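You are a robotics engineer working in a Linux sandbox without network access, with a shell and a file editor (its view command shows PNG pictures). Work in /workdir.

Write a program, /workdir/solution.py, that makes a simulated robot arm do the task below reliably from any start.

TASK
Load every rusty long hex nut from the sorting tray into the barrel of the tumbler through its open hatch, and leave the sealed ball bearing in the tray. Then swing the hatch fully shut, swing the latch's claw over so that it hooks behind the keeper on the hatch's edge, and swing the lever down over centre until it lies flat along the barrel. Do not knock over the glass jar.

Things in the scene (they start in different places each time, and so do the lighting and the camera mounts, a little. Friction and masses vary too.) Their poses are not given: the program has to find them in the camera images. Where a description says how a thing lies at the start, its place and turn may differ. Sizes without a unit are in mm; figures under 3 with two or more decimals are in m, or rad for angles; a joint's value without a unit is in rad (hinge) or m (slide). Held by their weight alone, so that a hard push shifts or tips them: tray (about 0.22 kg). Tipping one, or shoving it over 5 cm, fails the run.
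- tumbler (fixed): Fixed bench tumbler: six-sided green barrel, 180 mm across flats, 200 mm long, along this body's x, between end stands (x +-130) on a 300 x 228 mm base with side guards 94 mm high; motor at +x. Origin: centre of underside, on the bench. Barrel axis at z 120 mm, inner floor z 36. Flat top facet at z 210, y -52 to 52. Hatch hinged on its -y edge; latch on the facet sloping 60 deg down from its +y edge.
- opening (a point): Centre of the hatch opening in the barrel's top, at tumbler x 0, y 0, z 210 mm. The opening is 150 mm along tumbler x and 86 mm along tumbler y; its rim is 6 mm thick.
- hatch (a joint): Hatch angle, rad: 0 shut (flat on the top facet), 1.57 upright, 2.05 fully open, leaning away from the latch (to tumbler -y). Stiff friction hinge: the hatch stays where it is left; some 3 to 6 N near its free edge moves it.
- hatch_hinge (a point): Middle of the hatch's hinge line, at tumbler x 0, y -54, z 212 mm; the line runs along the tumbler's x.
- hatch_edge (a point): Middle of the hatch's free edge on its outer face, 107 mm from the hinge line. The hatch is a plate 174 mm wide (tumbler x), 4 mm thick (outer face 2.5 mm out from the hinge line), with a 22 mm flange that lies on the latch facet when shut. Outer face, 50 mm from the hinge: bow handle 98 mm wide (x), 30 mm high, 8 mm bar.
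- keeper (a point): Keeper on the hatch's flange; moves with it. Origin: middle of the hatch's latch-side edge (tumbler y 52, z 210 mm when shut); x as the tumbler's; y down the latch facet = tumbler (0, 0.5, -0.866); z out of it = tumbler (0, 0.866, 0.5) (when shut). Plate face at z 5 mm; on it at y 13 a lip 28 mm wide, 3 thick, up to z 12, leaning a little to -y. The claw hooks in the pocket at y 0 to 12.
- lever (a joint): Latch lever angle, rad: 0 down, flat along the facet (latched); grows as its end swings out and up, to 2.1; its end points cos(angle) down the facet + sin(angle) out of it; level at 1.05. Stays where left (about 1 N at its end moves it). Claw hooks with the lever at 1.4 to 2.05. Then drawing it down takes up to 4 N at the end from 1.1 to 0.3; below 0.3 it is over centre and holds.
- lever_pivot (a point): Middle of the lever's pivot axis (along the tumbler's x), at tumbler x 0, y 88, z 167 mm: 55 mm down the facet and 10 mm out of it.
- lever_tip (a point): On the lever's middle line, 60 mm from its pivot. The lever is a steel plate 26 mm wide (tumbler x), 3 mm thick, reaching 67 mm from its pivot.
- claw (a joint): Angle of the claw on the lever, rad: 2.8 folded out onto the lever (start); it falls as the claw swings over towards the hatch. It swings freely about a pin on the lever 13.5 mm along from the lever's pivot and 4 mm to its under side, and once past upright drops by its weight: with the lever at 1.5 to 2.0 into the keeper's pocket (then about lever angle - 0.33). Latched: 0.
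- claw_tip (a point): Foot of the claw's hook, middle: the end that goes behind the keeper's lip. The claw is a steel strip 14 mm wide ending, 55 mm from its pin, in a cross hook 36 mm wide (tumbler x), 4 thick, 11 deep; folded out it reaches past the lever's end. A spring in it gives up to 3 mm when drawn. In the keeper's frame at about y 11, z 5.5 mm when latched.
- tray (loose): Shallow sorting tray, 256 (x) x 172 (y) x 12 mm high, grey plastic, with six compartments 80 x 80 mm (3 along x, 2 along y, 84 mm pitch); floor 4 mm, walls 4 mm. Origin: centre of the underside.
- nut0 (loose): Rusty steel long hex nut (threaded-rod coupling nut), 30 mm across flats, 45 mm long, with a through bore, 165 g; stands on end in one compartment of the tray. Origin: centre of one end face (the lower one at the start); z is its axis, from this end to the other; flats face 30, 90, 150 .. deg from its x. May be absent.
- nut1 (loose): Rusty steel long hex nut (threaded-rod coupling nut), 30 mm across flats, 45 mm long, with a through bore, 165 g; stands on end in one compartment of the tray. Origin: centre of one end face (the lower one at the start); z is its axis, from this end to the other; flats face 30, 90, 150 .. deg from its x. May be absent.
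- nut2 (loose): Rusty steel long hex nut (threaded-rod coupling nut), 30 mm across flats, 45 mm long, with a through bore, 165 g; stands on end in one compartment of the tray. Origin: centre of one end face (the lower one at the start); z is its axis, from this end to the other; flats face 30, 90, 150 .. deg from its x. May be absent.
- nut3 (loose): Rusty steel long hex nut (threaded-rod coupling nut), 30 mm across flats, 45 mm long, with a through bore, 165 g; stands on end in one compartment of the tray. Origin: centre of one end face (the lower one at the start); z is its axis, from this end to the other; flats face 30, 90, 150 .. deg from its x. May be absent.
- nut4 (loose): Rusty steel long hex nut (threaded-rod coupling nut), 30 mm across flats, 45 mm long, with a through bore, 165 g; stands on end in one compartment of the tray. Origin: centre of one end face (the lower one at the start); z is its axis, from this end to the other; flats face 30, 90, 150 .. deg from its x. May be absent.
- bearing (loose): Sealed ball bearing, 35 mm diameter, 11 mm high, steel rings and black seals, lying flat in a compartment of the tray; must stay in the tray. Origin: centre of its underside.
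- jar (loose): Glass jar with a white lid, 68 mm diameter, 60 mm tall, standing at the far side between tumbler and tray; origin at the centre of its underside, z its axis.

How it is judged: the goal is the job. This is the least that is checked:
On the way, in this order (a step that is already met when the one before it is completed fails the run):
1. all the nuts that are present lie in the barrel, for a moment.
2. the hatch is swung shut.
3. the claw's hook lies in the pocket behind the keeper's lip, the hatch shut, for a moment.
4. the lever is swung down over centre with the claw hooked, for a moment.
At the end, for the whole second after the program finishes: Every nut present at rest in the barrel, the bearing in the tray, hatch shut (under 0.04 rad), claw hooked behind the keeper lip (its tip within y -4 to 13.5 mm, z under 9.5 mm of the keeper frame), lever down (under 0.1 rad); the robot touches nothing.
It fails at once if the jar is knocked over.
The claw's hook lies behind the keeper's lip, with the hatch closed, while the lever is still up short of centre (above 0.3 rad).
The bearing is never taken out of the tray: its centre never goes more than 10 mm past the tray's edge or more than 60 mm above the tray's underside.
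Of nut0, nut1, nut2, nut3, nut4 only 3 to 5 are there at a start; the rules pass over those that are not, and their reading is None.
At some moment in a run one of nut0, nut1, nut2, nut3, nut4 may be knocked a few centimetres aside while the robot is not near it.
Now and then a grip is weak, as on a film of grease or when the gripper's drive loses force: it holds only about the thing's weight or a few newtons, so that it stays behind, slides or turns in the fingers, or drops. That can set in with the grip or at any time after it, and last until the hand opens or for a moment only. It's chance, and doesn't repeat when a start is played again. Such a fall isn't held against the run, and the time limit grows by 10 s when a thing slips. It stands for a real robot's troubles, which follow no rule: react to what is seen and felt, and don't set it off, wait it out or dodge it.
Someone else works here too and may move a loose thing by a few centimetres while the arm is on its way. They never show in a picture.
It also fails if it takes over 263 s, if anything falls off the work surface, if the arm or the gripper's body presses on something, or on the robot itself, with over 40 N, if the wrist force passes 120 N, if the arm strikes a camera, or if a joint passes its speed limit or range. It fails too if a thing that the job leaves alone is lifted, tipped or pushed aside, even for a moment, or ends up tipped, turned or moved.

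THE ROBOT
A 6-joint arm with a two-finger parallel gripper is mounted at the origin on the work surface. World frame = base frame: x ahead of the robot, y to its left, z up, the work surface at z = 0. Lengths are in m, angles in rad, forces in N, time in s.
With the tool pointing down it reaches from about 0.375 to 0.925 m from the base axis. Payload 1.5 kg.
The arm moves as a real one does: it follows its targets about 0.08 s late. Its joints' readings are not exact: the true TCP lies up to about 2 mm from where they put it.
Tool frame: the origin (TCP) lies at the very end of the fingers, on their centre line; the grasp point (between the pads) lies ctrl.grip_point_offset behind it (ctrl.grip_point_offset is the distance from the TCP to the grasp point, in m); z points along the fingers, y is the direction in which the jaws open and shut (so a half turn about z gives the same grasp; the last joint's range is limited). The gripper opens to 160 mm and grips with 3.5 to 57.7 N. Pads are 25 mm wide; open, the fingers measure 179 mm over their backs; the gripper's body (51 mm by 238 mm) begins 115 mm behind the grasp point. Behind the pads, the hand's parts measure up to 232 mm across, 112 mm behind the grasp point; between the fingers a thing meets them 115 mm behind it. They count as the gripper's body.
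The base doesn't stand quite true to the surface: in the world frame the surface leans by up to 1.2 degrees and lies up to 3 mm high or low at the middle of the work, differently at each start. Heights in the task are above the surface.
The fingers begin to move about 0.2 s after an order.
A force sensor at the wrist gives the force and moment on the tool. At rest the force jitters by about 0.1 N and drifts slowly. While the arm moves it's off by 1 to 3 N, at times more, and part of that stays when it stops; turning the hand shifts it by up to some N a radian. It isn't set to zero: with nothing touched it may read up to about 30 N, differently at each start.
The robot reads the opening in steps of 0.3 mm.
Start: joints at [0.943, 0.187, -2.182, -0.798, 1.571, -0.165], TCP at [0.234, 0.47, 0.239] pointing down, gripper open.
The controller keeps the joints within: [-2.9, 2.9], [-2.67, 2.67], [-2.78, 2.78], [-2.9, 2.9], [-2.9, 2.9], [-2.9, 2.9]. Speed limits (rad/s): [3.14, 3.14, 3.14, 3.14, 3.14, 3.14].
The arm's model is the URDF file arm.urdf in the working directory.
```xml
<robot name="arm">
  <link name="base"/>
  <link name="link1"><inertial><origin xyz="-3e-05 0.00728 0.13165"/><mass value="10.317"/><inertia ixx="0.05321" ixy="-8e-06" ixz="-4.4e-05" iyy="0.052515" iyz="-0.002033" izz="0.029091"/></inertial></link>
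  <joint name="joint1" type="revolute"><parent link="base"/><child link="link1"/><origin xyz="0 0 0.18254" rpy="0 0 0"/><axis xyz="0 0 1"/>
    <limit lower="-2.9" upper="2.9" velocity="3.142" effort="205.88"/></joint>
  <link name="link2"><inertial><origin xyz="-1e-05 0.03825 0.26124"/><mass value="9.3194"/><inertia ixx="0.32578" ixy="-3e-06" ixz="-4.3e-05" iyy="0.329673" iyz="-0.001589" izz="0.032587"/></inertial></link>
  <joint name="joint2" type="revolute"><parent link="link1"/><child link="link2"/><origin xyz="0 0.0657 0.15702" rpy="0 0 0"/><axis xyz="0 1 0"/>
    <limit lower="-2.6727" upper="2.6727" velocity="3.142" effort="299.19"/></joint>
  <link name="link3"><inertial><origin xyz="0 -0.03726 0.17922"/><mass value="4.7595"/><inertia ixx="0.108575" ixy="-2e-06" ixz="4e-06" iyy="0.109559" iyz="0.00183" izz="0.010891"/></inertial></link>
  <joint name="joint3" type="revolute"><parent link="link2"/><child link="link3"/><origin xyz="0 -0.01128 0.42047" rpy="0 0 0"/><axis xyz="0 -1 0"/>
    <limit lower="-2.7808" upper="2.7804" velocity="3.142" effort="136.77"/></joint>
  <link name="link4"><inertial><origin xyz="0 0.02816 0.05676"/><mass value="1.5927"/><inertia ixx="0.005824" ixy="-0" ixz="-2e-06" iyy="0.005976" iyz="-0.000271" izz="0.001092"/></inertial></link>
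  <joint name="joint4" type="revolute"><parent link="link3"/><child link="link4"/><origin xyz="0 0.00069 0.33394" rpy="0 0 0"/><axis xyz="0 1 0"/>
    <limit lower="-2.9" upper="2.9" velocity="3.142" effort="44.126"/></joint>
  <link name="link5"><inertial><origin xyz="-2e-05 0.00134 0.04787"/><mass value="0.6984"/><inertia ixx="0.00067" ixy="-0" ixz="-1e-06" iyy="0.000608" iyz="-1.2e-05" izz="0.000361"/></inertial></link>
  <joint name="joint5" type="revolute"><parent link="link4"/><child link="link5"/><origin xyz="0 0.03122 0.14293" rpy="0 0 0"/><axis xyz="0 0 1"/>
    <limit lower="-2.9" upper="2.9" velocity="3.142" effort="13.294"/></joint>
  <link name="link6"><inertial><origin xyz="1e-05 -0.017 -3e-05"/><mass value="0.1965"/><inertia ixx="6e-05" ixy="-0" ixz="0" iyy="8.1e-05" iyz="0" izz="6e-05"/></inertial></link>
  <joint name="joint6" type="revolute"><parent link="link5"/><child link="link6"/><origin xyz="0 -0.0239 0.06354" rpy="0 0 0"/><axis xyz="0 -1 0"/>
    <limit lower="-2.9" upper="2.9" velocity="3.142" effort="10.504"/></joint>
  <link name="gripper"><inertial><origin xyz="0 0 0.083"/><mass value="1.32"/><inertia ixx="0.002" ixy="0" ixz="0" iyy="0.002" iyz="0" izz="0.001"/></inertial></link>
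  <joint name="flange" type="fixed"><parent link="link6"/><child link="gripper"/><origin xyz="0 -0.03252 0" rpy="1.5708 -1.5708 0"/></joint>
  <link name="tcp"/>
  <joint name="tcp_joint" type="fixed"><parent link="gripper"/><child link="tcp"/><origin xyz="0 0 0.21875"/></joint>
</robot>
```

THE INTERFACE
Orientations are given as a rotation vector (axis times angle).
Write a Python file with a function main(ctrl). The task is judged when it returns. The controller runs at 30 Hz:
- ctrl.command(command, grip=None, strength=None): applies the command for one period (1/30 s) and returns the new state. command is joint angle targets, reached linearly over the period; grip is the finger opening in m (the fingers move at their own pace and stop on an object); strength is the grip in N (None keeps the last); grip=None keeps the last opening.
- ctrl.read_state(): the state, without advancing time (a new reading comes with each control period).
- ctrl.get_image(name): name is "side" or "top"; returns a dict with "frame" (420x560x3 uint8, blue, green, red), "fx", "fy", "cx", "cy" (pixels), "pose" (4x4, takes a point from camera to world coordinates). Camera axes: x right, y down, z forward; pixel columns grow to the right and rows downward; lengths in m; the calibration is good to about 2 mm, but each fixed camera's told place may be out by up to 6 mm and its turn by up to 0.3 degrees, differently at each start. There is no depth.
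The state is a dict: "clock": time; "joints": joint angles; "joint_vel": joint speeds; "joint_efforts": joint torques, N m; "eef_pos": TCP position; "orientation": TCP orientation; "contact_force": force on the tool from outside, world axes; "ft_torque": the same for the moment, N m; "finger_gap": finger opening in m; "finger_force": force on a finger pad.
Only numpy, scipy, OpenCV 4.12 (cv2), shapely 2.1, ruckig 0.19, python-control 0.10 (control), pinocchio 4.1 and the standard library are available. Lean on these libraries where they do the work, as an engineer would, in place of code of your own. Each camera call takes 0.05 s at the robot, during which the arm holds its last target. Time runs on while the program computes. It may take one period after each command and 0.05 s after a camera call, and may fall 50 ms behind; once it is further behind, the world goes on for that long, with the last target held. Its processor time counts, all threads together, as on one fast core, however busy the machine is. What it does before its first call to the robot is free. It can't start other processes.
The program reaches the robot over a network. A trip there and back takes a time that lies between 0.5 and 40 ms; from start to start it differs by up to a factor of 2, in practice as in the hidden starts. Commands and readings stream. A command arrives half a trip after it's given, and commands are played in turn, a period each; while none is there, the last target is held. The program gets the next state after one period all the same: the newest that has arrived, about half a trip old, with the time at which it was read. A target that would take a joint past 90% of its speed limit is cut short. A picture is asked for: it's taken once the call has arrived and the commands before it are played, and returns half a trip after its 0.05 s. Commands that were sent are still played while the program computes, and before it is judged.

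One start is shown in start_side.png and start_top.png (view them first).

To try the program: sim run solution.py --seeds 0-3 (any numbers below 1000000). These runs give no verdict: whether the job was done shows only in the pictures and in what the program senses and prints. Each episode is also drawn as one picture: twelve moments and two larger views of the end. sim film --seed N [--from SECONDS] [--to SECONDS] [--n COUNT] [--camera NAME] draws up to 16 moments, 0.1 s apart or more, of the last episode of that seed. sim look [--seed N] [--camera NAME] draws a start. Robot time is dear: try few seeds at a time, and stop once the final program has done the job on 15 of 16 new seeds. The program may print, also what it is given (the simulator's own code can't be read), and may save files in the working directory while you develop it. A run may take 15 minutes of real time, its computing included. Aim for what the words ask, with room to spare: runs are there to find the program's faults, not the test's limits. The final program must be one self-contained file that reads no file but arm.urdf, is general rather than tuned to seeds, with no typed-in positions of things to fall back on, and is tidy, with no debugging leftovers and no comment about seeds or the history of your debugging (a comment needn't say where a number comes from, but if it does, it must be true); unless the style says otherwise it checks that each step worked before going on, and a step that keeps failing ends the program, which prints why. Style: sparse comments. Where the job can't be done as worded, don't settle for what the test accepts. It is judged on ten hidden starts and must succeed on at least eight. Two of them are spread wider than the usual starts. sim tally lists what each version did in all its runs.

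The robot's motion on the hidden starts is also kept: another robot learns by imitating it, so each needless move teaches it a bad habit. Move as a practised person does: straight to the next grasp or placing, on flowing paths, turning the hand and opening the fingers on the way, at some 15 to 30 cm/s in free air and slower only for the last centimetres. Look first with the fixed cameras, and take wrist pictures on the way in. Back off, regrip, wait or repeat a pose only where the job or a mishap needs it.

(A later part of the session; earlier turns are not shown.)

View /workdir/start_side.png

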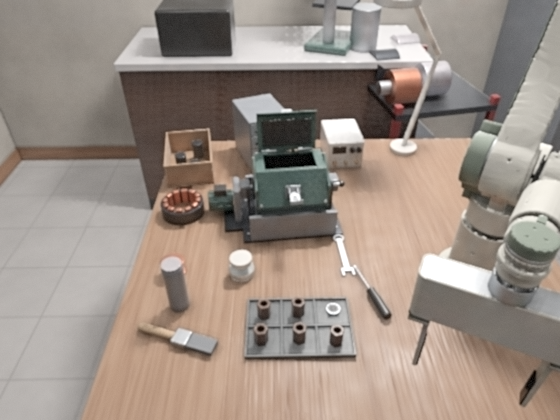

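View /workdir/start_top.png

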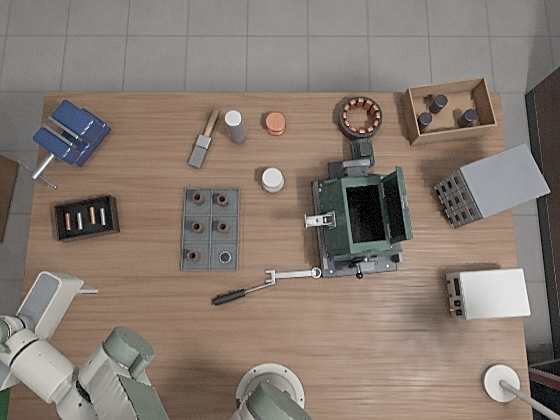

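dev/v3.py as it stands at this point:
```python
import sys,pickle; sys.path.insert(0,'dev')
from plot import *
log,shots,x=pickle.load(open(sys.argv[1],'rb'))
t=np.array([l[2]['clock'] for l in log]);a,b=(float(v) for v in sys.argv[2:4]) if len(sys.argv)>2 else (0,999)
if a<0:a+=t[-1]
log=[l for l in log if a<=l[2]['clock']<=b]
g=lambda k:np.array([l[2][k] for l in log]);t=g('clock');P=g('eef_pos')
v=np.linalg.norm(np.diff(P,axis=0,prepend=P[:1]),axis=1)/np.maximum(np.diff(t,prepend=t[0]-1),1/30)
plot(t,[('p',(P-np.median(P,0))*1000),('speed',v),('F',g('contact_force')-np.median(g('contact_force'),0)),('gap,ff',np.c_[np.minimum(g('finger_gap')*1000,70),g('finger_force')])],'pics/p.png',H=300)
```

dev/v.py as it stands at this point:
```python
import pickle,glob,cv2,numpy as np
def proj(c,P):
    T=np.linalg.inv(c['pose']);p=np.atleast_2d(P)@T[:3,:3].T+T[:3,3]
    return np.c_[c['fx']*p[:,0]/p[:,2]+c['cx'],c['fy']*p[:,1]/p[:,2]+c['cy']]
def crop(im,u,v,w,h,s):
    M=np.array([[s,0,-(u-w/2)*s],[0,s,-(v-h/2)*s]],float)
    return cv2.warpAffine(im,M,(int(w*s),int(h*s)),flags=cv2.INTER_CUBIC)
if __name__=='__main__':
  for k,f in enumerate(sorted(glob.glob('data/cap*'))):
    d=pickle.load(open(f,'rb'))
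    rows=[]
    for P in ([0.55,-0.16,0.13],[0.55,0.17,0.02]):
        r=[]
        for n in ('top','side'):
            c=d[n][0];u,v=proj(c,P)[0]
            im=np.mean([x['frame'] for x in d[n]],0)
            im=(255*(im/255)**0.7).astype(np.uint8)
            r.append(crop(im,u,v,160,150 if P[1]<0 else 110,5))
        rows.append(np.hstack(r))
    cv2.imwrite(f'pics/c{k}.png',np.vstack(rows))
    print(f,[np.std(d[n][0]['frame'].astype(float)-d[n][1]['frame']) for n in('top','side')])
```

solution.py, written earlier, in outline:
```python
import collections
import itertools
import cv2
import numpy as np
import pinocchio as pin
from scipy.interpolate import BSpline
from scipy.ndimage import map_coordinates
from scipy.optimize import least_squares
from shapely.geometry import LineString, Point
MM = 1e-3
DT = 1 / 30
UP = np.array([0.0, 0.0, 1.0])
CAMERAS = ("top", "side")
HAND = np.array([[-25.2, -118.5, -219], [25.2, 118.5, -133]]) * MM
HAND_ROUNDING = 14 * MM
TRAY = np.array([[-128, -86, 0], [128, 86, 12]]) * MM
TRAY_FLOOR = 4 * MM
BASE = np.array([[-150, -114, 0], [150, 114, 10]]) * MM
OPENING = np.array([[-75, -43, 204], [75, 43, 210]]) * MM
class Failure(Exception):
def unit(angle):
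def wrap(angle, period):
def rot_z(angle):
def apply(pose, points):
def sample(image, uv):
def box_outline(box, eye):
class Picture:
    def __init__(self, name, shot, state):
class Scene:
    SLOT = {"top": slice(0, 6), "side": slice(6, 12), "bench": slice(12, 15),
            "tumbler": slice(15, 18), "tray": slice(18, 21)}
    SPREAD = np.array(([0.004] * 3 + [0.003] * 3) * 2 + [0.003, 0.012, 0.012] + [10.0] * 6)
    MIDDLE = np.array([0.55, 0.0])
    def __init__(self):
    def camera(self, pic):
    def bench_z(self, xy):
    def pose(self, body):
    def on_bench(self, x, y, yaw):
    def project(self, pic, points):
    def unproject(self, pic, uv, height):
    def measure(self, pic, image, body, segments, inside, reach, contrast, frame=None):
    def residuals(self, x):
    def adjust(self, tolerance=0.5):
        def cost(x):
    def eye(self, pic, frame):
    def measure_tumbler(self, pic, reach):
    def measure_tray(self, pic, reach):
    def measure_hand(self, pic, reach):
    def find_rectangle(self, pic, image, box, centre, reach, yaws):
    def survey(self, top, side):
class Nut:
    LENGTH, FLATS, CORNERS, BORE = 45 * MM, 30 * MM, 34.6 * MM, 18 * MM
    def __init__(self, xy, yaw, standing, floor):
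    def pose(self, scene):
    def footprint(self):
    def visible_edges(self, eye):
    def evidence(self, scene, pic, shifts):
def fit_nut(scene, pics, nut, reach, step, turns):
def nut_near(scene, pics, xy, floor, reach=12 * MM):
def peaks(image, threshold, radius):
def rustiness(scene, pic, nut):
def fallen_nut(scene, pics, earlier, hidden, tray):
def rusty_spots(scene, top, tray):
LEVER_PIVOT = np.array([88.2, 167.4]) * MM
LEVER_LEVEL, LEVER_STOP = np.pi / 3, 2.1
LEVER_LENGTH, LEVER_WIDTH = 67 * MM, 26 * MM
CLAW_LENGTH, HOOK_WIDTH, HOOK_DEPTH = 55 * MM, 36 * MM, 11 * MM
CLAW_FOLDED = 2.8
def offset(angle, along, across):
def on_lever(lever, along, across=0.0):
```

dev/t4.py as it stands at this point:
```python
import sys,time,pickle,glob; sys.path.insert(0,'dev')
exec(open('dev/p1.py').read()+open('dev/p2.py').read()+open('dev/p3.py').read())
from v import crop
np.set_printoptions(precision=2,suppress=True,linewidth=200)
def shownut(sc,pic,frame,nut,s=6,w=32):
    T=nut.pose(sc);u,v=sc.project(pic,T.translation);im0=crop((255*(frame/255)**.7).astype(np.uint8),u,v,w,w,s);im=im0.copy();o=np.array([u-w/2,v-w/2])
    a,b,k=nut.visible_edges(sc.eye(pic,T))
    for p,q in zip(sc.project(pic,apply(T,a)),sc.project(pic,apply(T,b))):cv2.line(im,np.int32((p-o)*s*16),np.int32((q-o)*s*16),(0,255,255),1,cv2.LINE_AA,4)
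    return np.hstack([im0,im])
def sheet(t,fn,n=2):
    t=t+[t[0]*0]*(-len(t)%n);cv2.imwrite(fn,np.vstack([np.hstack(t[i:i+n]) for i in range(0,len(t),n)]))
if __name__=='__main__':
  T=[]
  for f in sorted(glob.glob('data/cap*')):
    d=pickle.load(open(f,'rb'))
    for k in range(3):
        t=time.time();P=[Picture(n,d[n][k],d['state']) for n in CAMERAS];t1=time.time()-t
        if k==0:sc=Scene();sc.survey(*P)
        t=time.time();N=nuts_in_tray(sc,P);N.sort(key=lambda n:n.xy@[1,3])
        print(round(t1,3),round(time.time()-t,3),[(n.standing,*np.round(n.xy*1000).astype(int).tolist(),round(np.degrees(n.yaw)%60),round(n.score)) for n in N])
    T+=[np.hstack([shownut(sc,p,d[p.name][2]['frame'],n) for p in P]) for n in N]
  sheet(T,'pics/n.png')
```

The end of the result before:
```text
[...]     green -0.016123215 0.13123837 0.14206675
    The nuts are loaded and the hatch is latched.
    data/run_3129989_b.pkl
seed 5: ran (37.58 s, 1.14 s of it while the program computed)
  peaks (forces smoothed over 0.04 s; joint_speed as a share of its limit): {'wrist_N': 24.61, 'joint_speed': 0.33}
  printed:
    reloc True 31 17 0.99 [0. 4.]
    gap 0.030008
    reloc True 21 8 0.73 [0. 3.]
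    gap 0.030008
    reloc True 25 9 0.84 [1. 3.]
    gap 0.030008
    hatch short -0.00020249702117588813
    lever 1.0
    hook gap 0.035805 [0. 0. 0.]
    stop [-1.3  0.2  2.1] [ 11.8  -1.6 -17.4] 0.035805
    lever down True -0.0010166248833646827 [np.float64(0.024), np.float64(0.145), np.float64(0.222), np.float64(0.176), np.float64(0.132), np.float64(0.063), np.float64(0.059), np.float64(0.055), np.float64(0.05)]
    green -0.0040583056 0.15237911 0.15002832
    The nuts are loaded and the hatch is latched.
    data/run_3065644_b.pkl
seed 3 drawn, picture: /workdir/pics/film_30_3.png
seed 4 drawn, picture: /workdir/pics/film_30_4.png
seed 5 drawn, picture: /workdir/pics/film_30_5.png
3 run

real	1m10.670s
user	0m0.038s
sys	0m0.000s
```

```bash
cd /workdir; python dev/v3.py data/run_2939220_b.pkl -4 99; cp pics/p.png pics/p0.png; python dev/v3.py data/run_3129989_b.pkl -14 99
```

View /workdir/pics/film_30_3.png

View /workdir/pics/p0.png

View /workdir/pics/p.png

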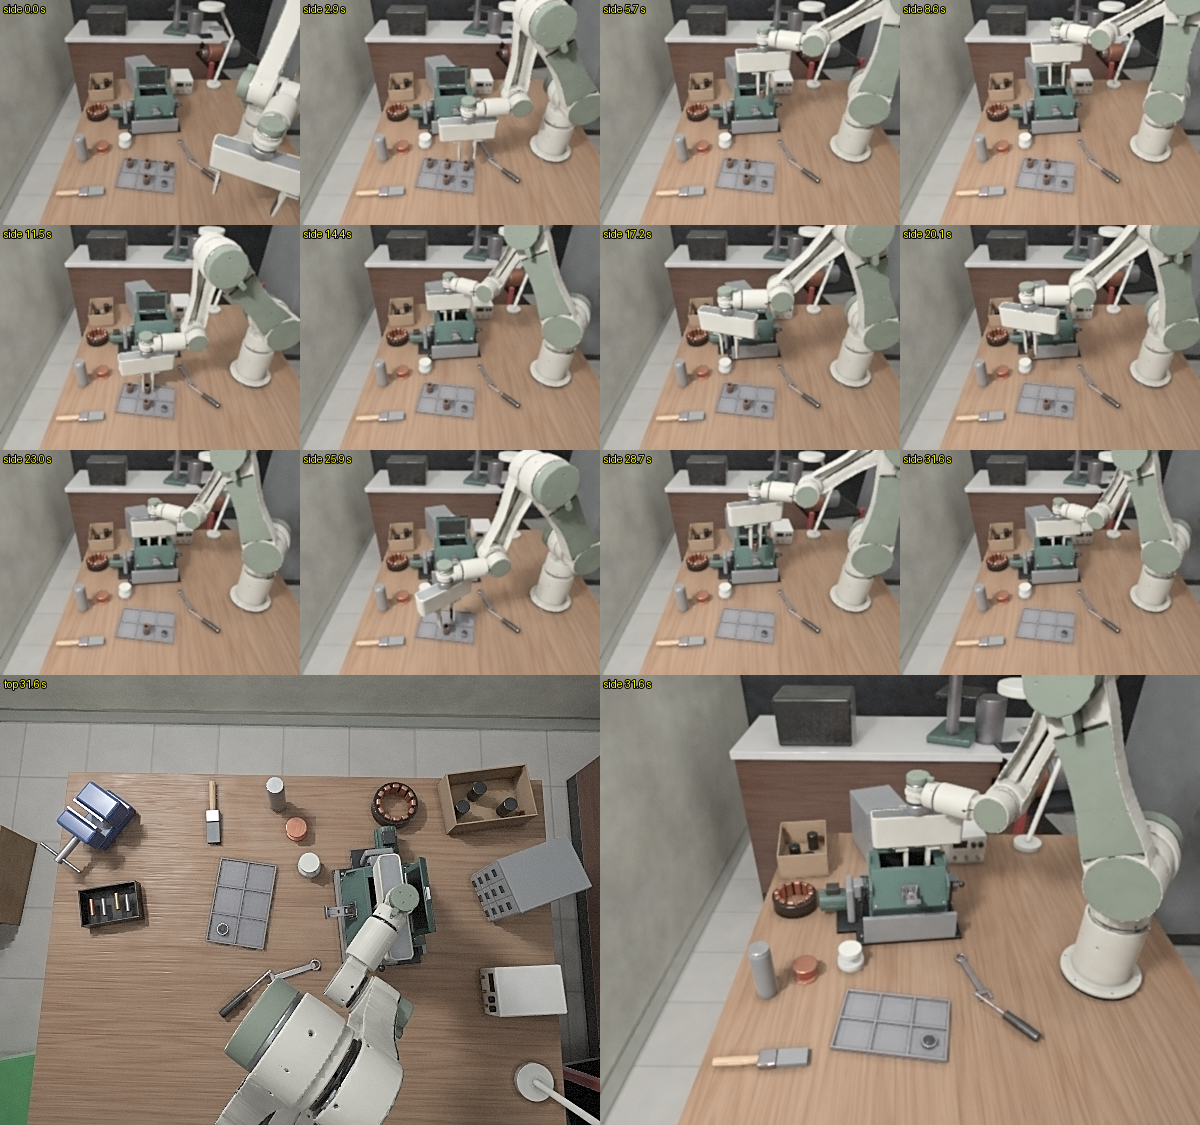

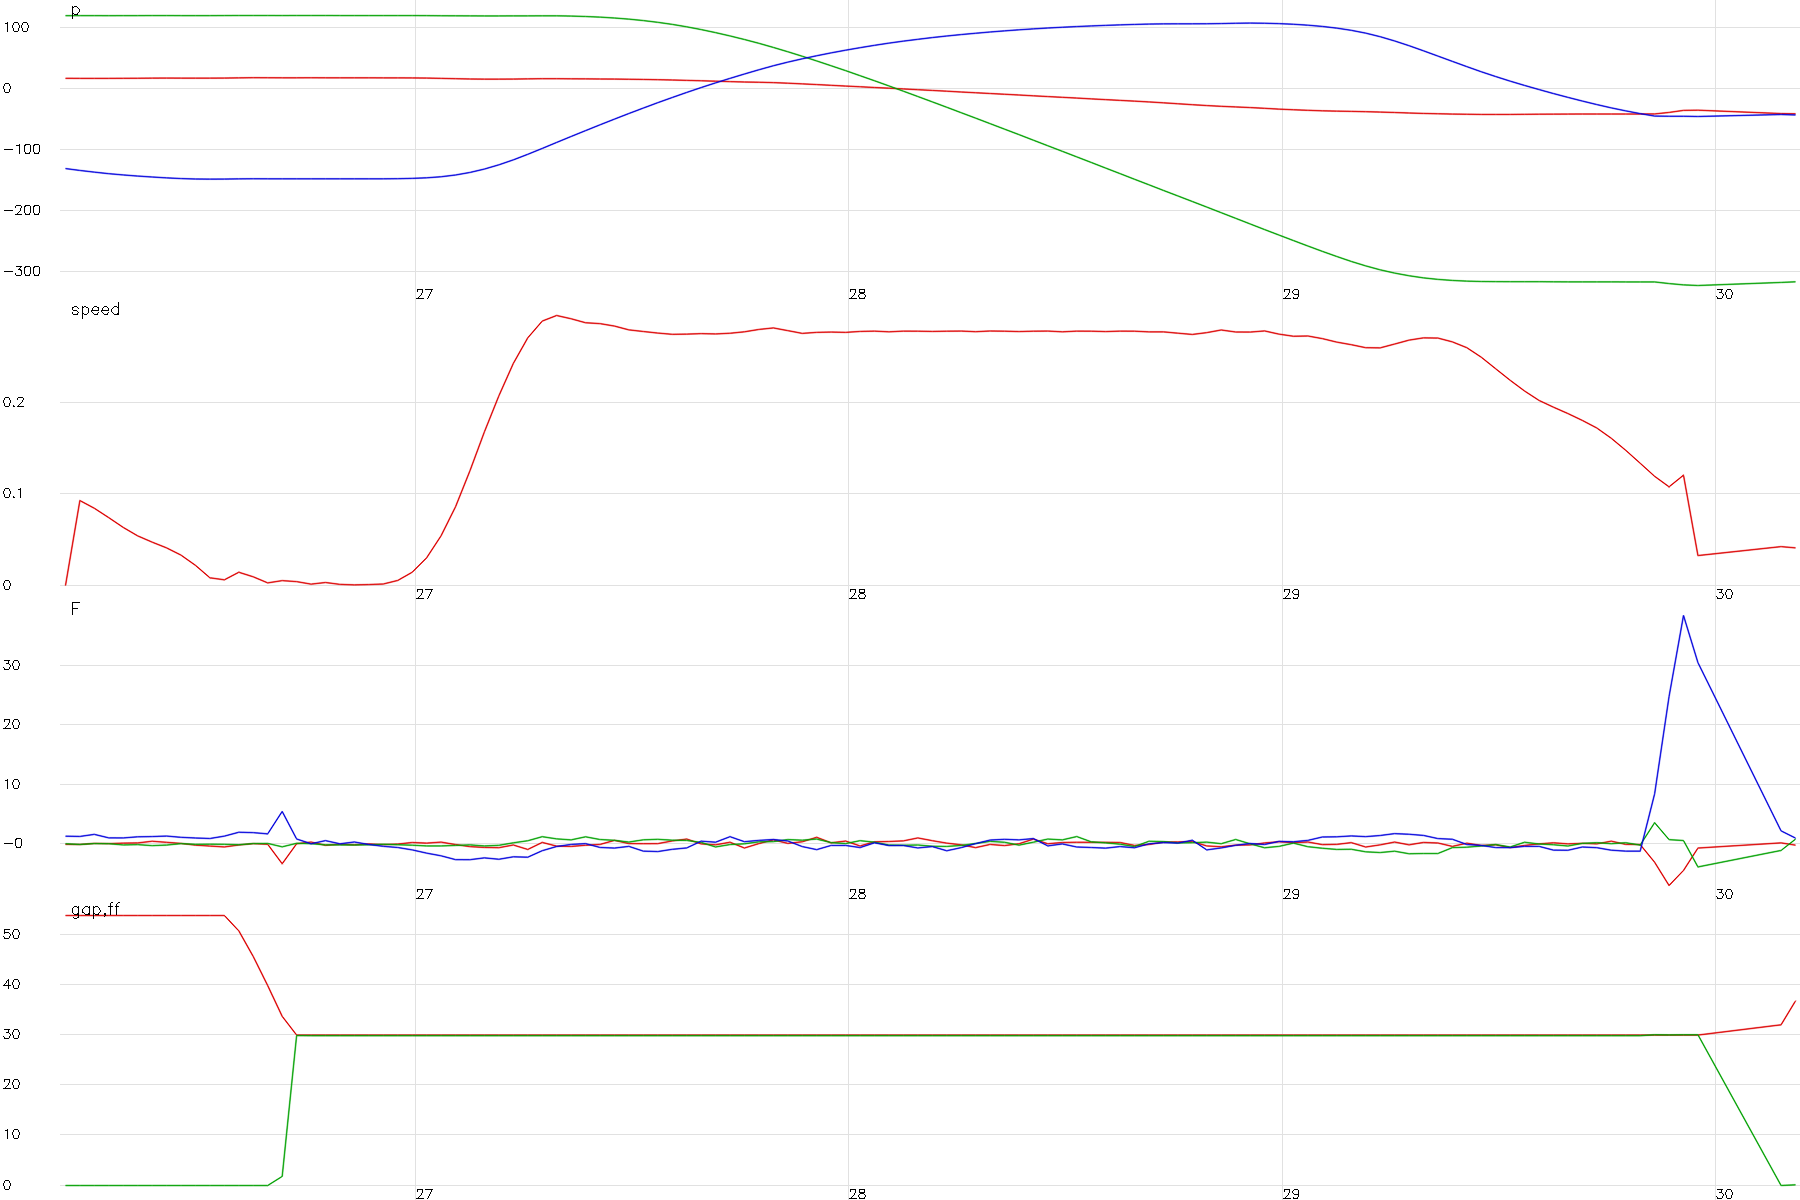

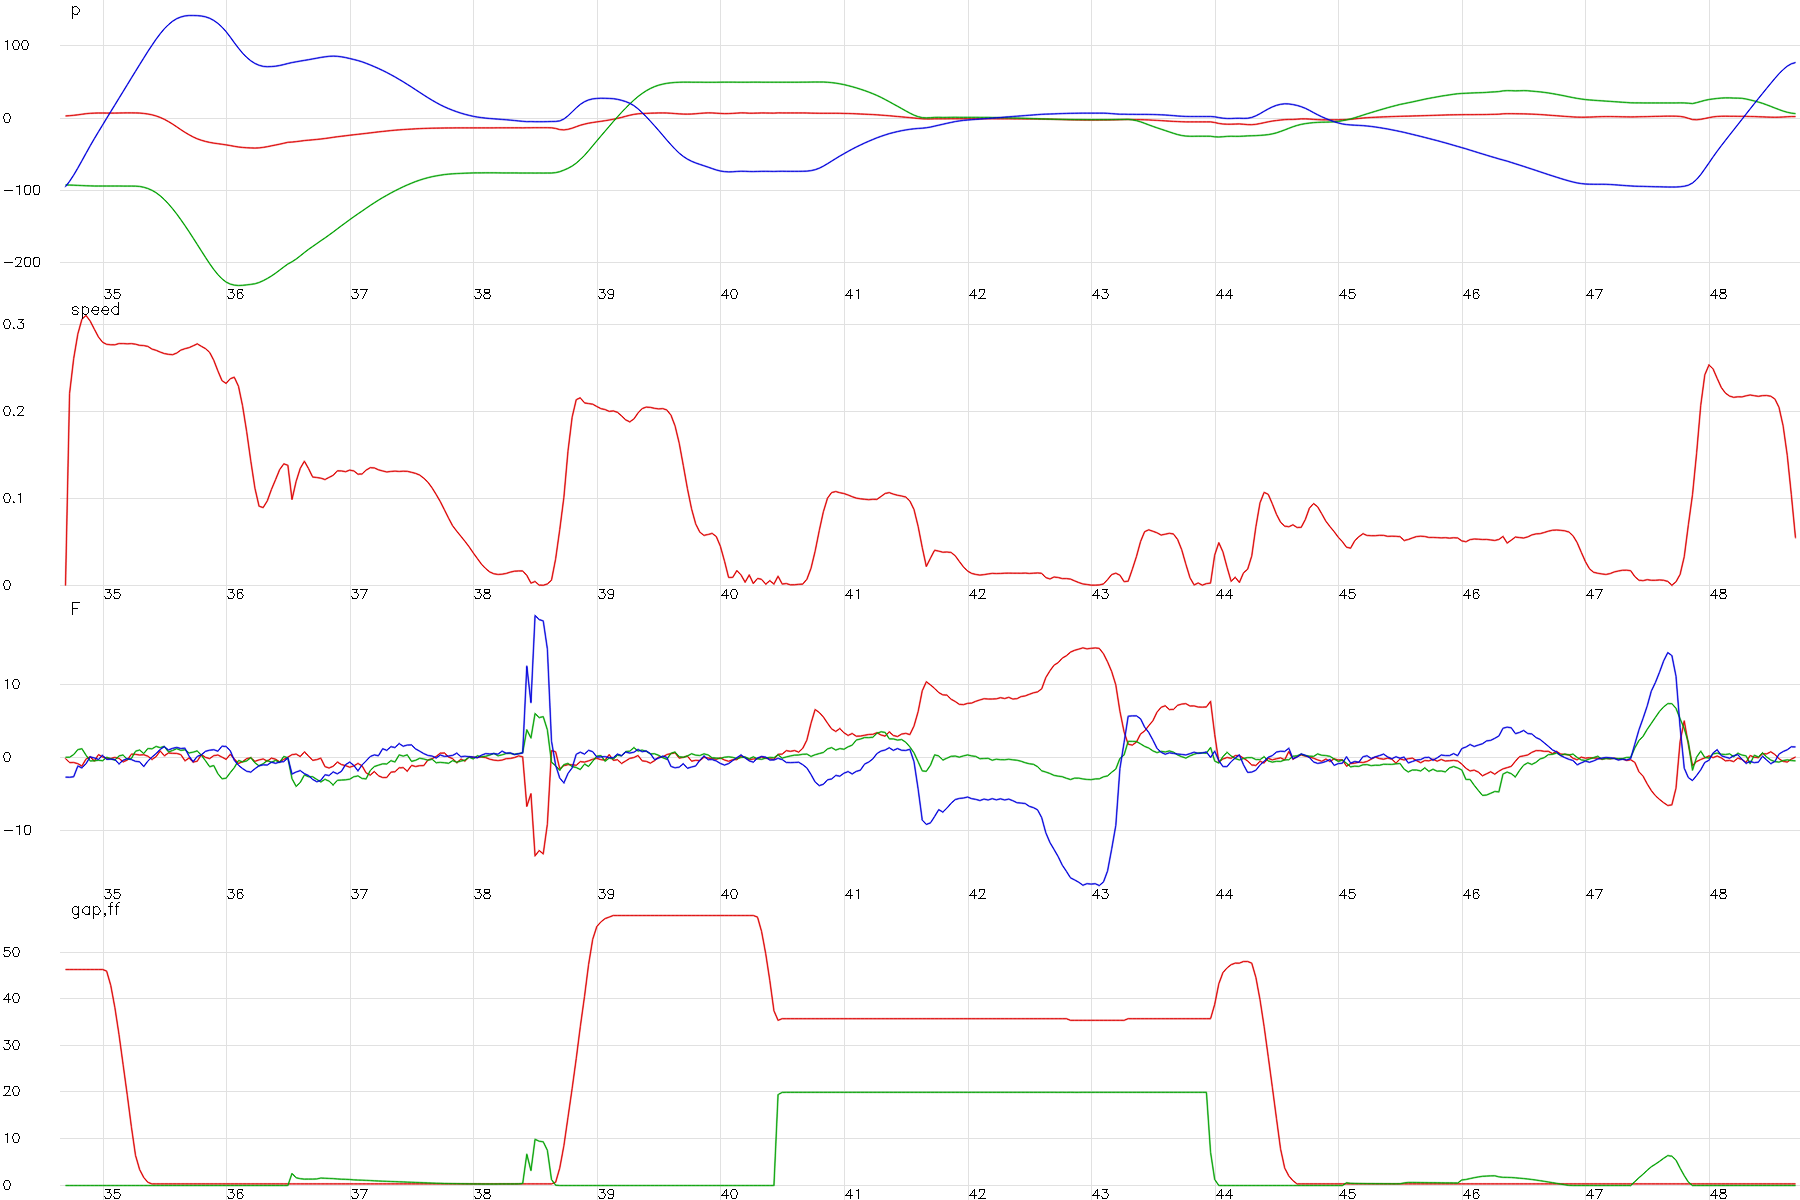

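```bash
cd /workdir; cat > dev/lib.py <<'E'
import sys,time,pickle,glob; sys.path[:0]=['dev','.']
from solution import *
from v import crop
np.set_printoptions(precision=2,suppress=True,linewidth=200)
src=open('dev/t4.py').read();exec(src[src.index('def shownut'):src.index("if __name__")])
E
cat > dev/t6.py <<'E'
from lib import *
T=[]
for f in sorted(glob.glob('data/run_*_[ab].pkl')):
    log,shots,x=pickle.load(open(f,'rb'));sc=Scene();sc.x=x
    P=[Picture(*s[:3]) for s in shots[:2]]
    print(f,[np.round(s[3][[12,15,16,18,19]]*1000,1).tolist() for s in shots[2::3] if s[3] is not None][:5],x[[12,15,16,18,19]]*1000)
    for sp in rusty_spots(sc,P[0],x[18:21]):
        n=nut_near(sc,P,sp,.004)
        a,b=[fit_nut(sc,[p],n,.008,.0005,[0]) for p in P]
        print((a.xy-n.xy)*1000,(b.xy-n.xy)*1000)
        T.append(np.hstack([shownut(sc,P[0],shots[0][1]['frame'],a),shownut(sc,P[1],shots[1][1]['frame'],b)]))
sheet(T[::2],'pics/n.png')
E
python dev/t6.py
```

View /workdir/pics/n.png

```text
data/run_2939220_b.pkl [[0.9, 505.2, -225.6, 537.1, 173.9], [-0.8, 502.8, -224.1, 534.7, 175.6], [-0.6, 502.9, -222.5, 534.8, 176.6], [-1.2, 502.9, -221.9, 534.8, 177.1], [-1.3, 502.9, -221.9, 534.8, 177.2]] [  -1.29  502.91 -221.86  534.78  177.19]
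[ 0.  -1.5] [0.5 3. ]
[ 0.5 -1.5] [0.  3.5]
[-0.5 -1. ] [1.  3.5]
[ 0. -1.] [1.  4.5]
data/run_3065644_b.pkl [[-2.0, 559.4, -137.3, 464.9, 270.8], [-2.0, 558.4, -135.7, 463.9, 272.4], [-1.6, 558.8, -133.7, 464.1, 273.3], [-1.1, 559.3, -133.1, 464.3, 273.8]] [  -0.91  559.44 -132.94  464.45  273.98]
[-0.5 -1. ] [0.5 3. ]
[-0.5 -1. ] [1.  2.5]
[-0.5 -2. ] [0.5 2. ]
data/run_3129989_b.pkl [[-0.8, 568.2, -159.1, 523.6, 115.7], [0.5, 568.8, -158.6, 524.2, 116.1], [2.0, 569.1, -156.9, 524.3, 117.4], [2.8, 569.3, -156.3, 524.1, 117.8], [3.0, 569.5, -155.8, 524.2, 118.1]] [   2.96  569.45 -155.82  524.23  118.09]
[ 0.5 -3.5] [0.5 2.5]
[ 0.5 -3. ] [0.  3.5]
[ 0. -2.] [-0.5  5. ]
[ 0.5 -3.5] [0.  1.5]
[ 0.  -2.5] [0.5 2.5]
data/run_3183477_a.pkl [[-0.4, 488.4, -207.7, 543.0, 142.0], [0.2, 489.0, -209.1, 543.6, 140.6], [0.5, 489.7, -208.4, 544.2, 141.0], [0.3, 489.9, -208.2, 544.4, 141.1]] [   0.31  490.11 -208.19  544.68  141.19]
[-0.5 -2. ] [0.5 3.5]
[-1. -2.] [0.  3.5]
[-1. -1.] [1. 5.]
```

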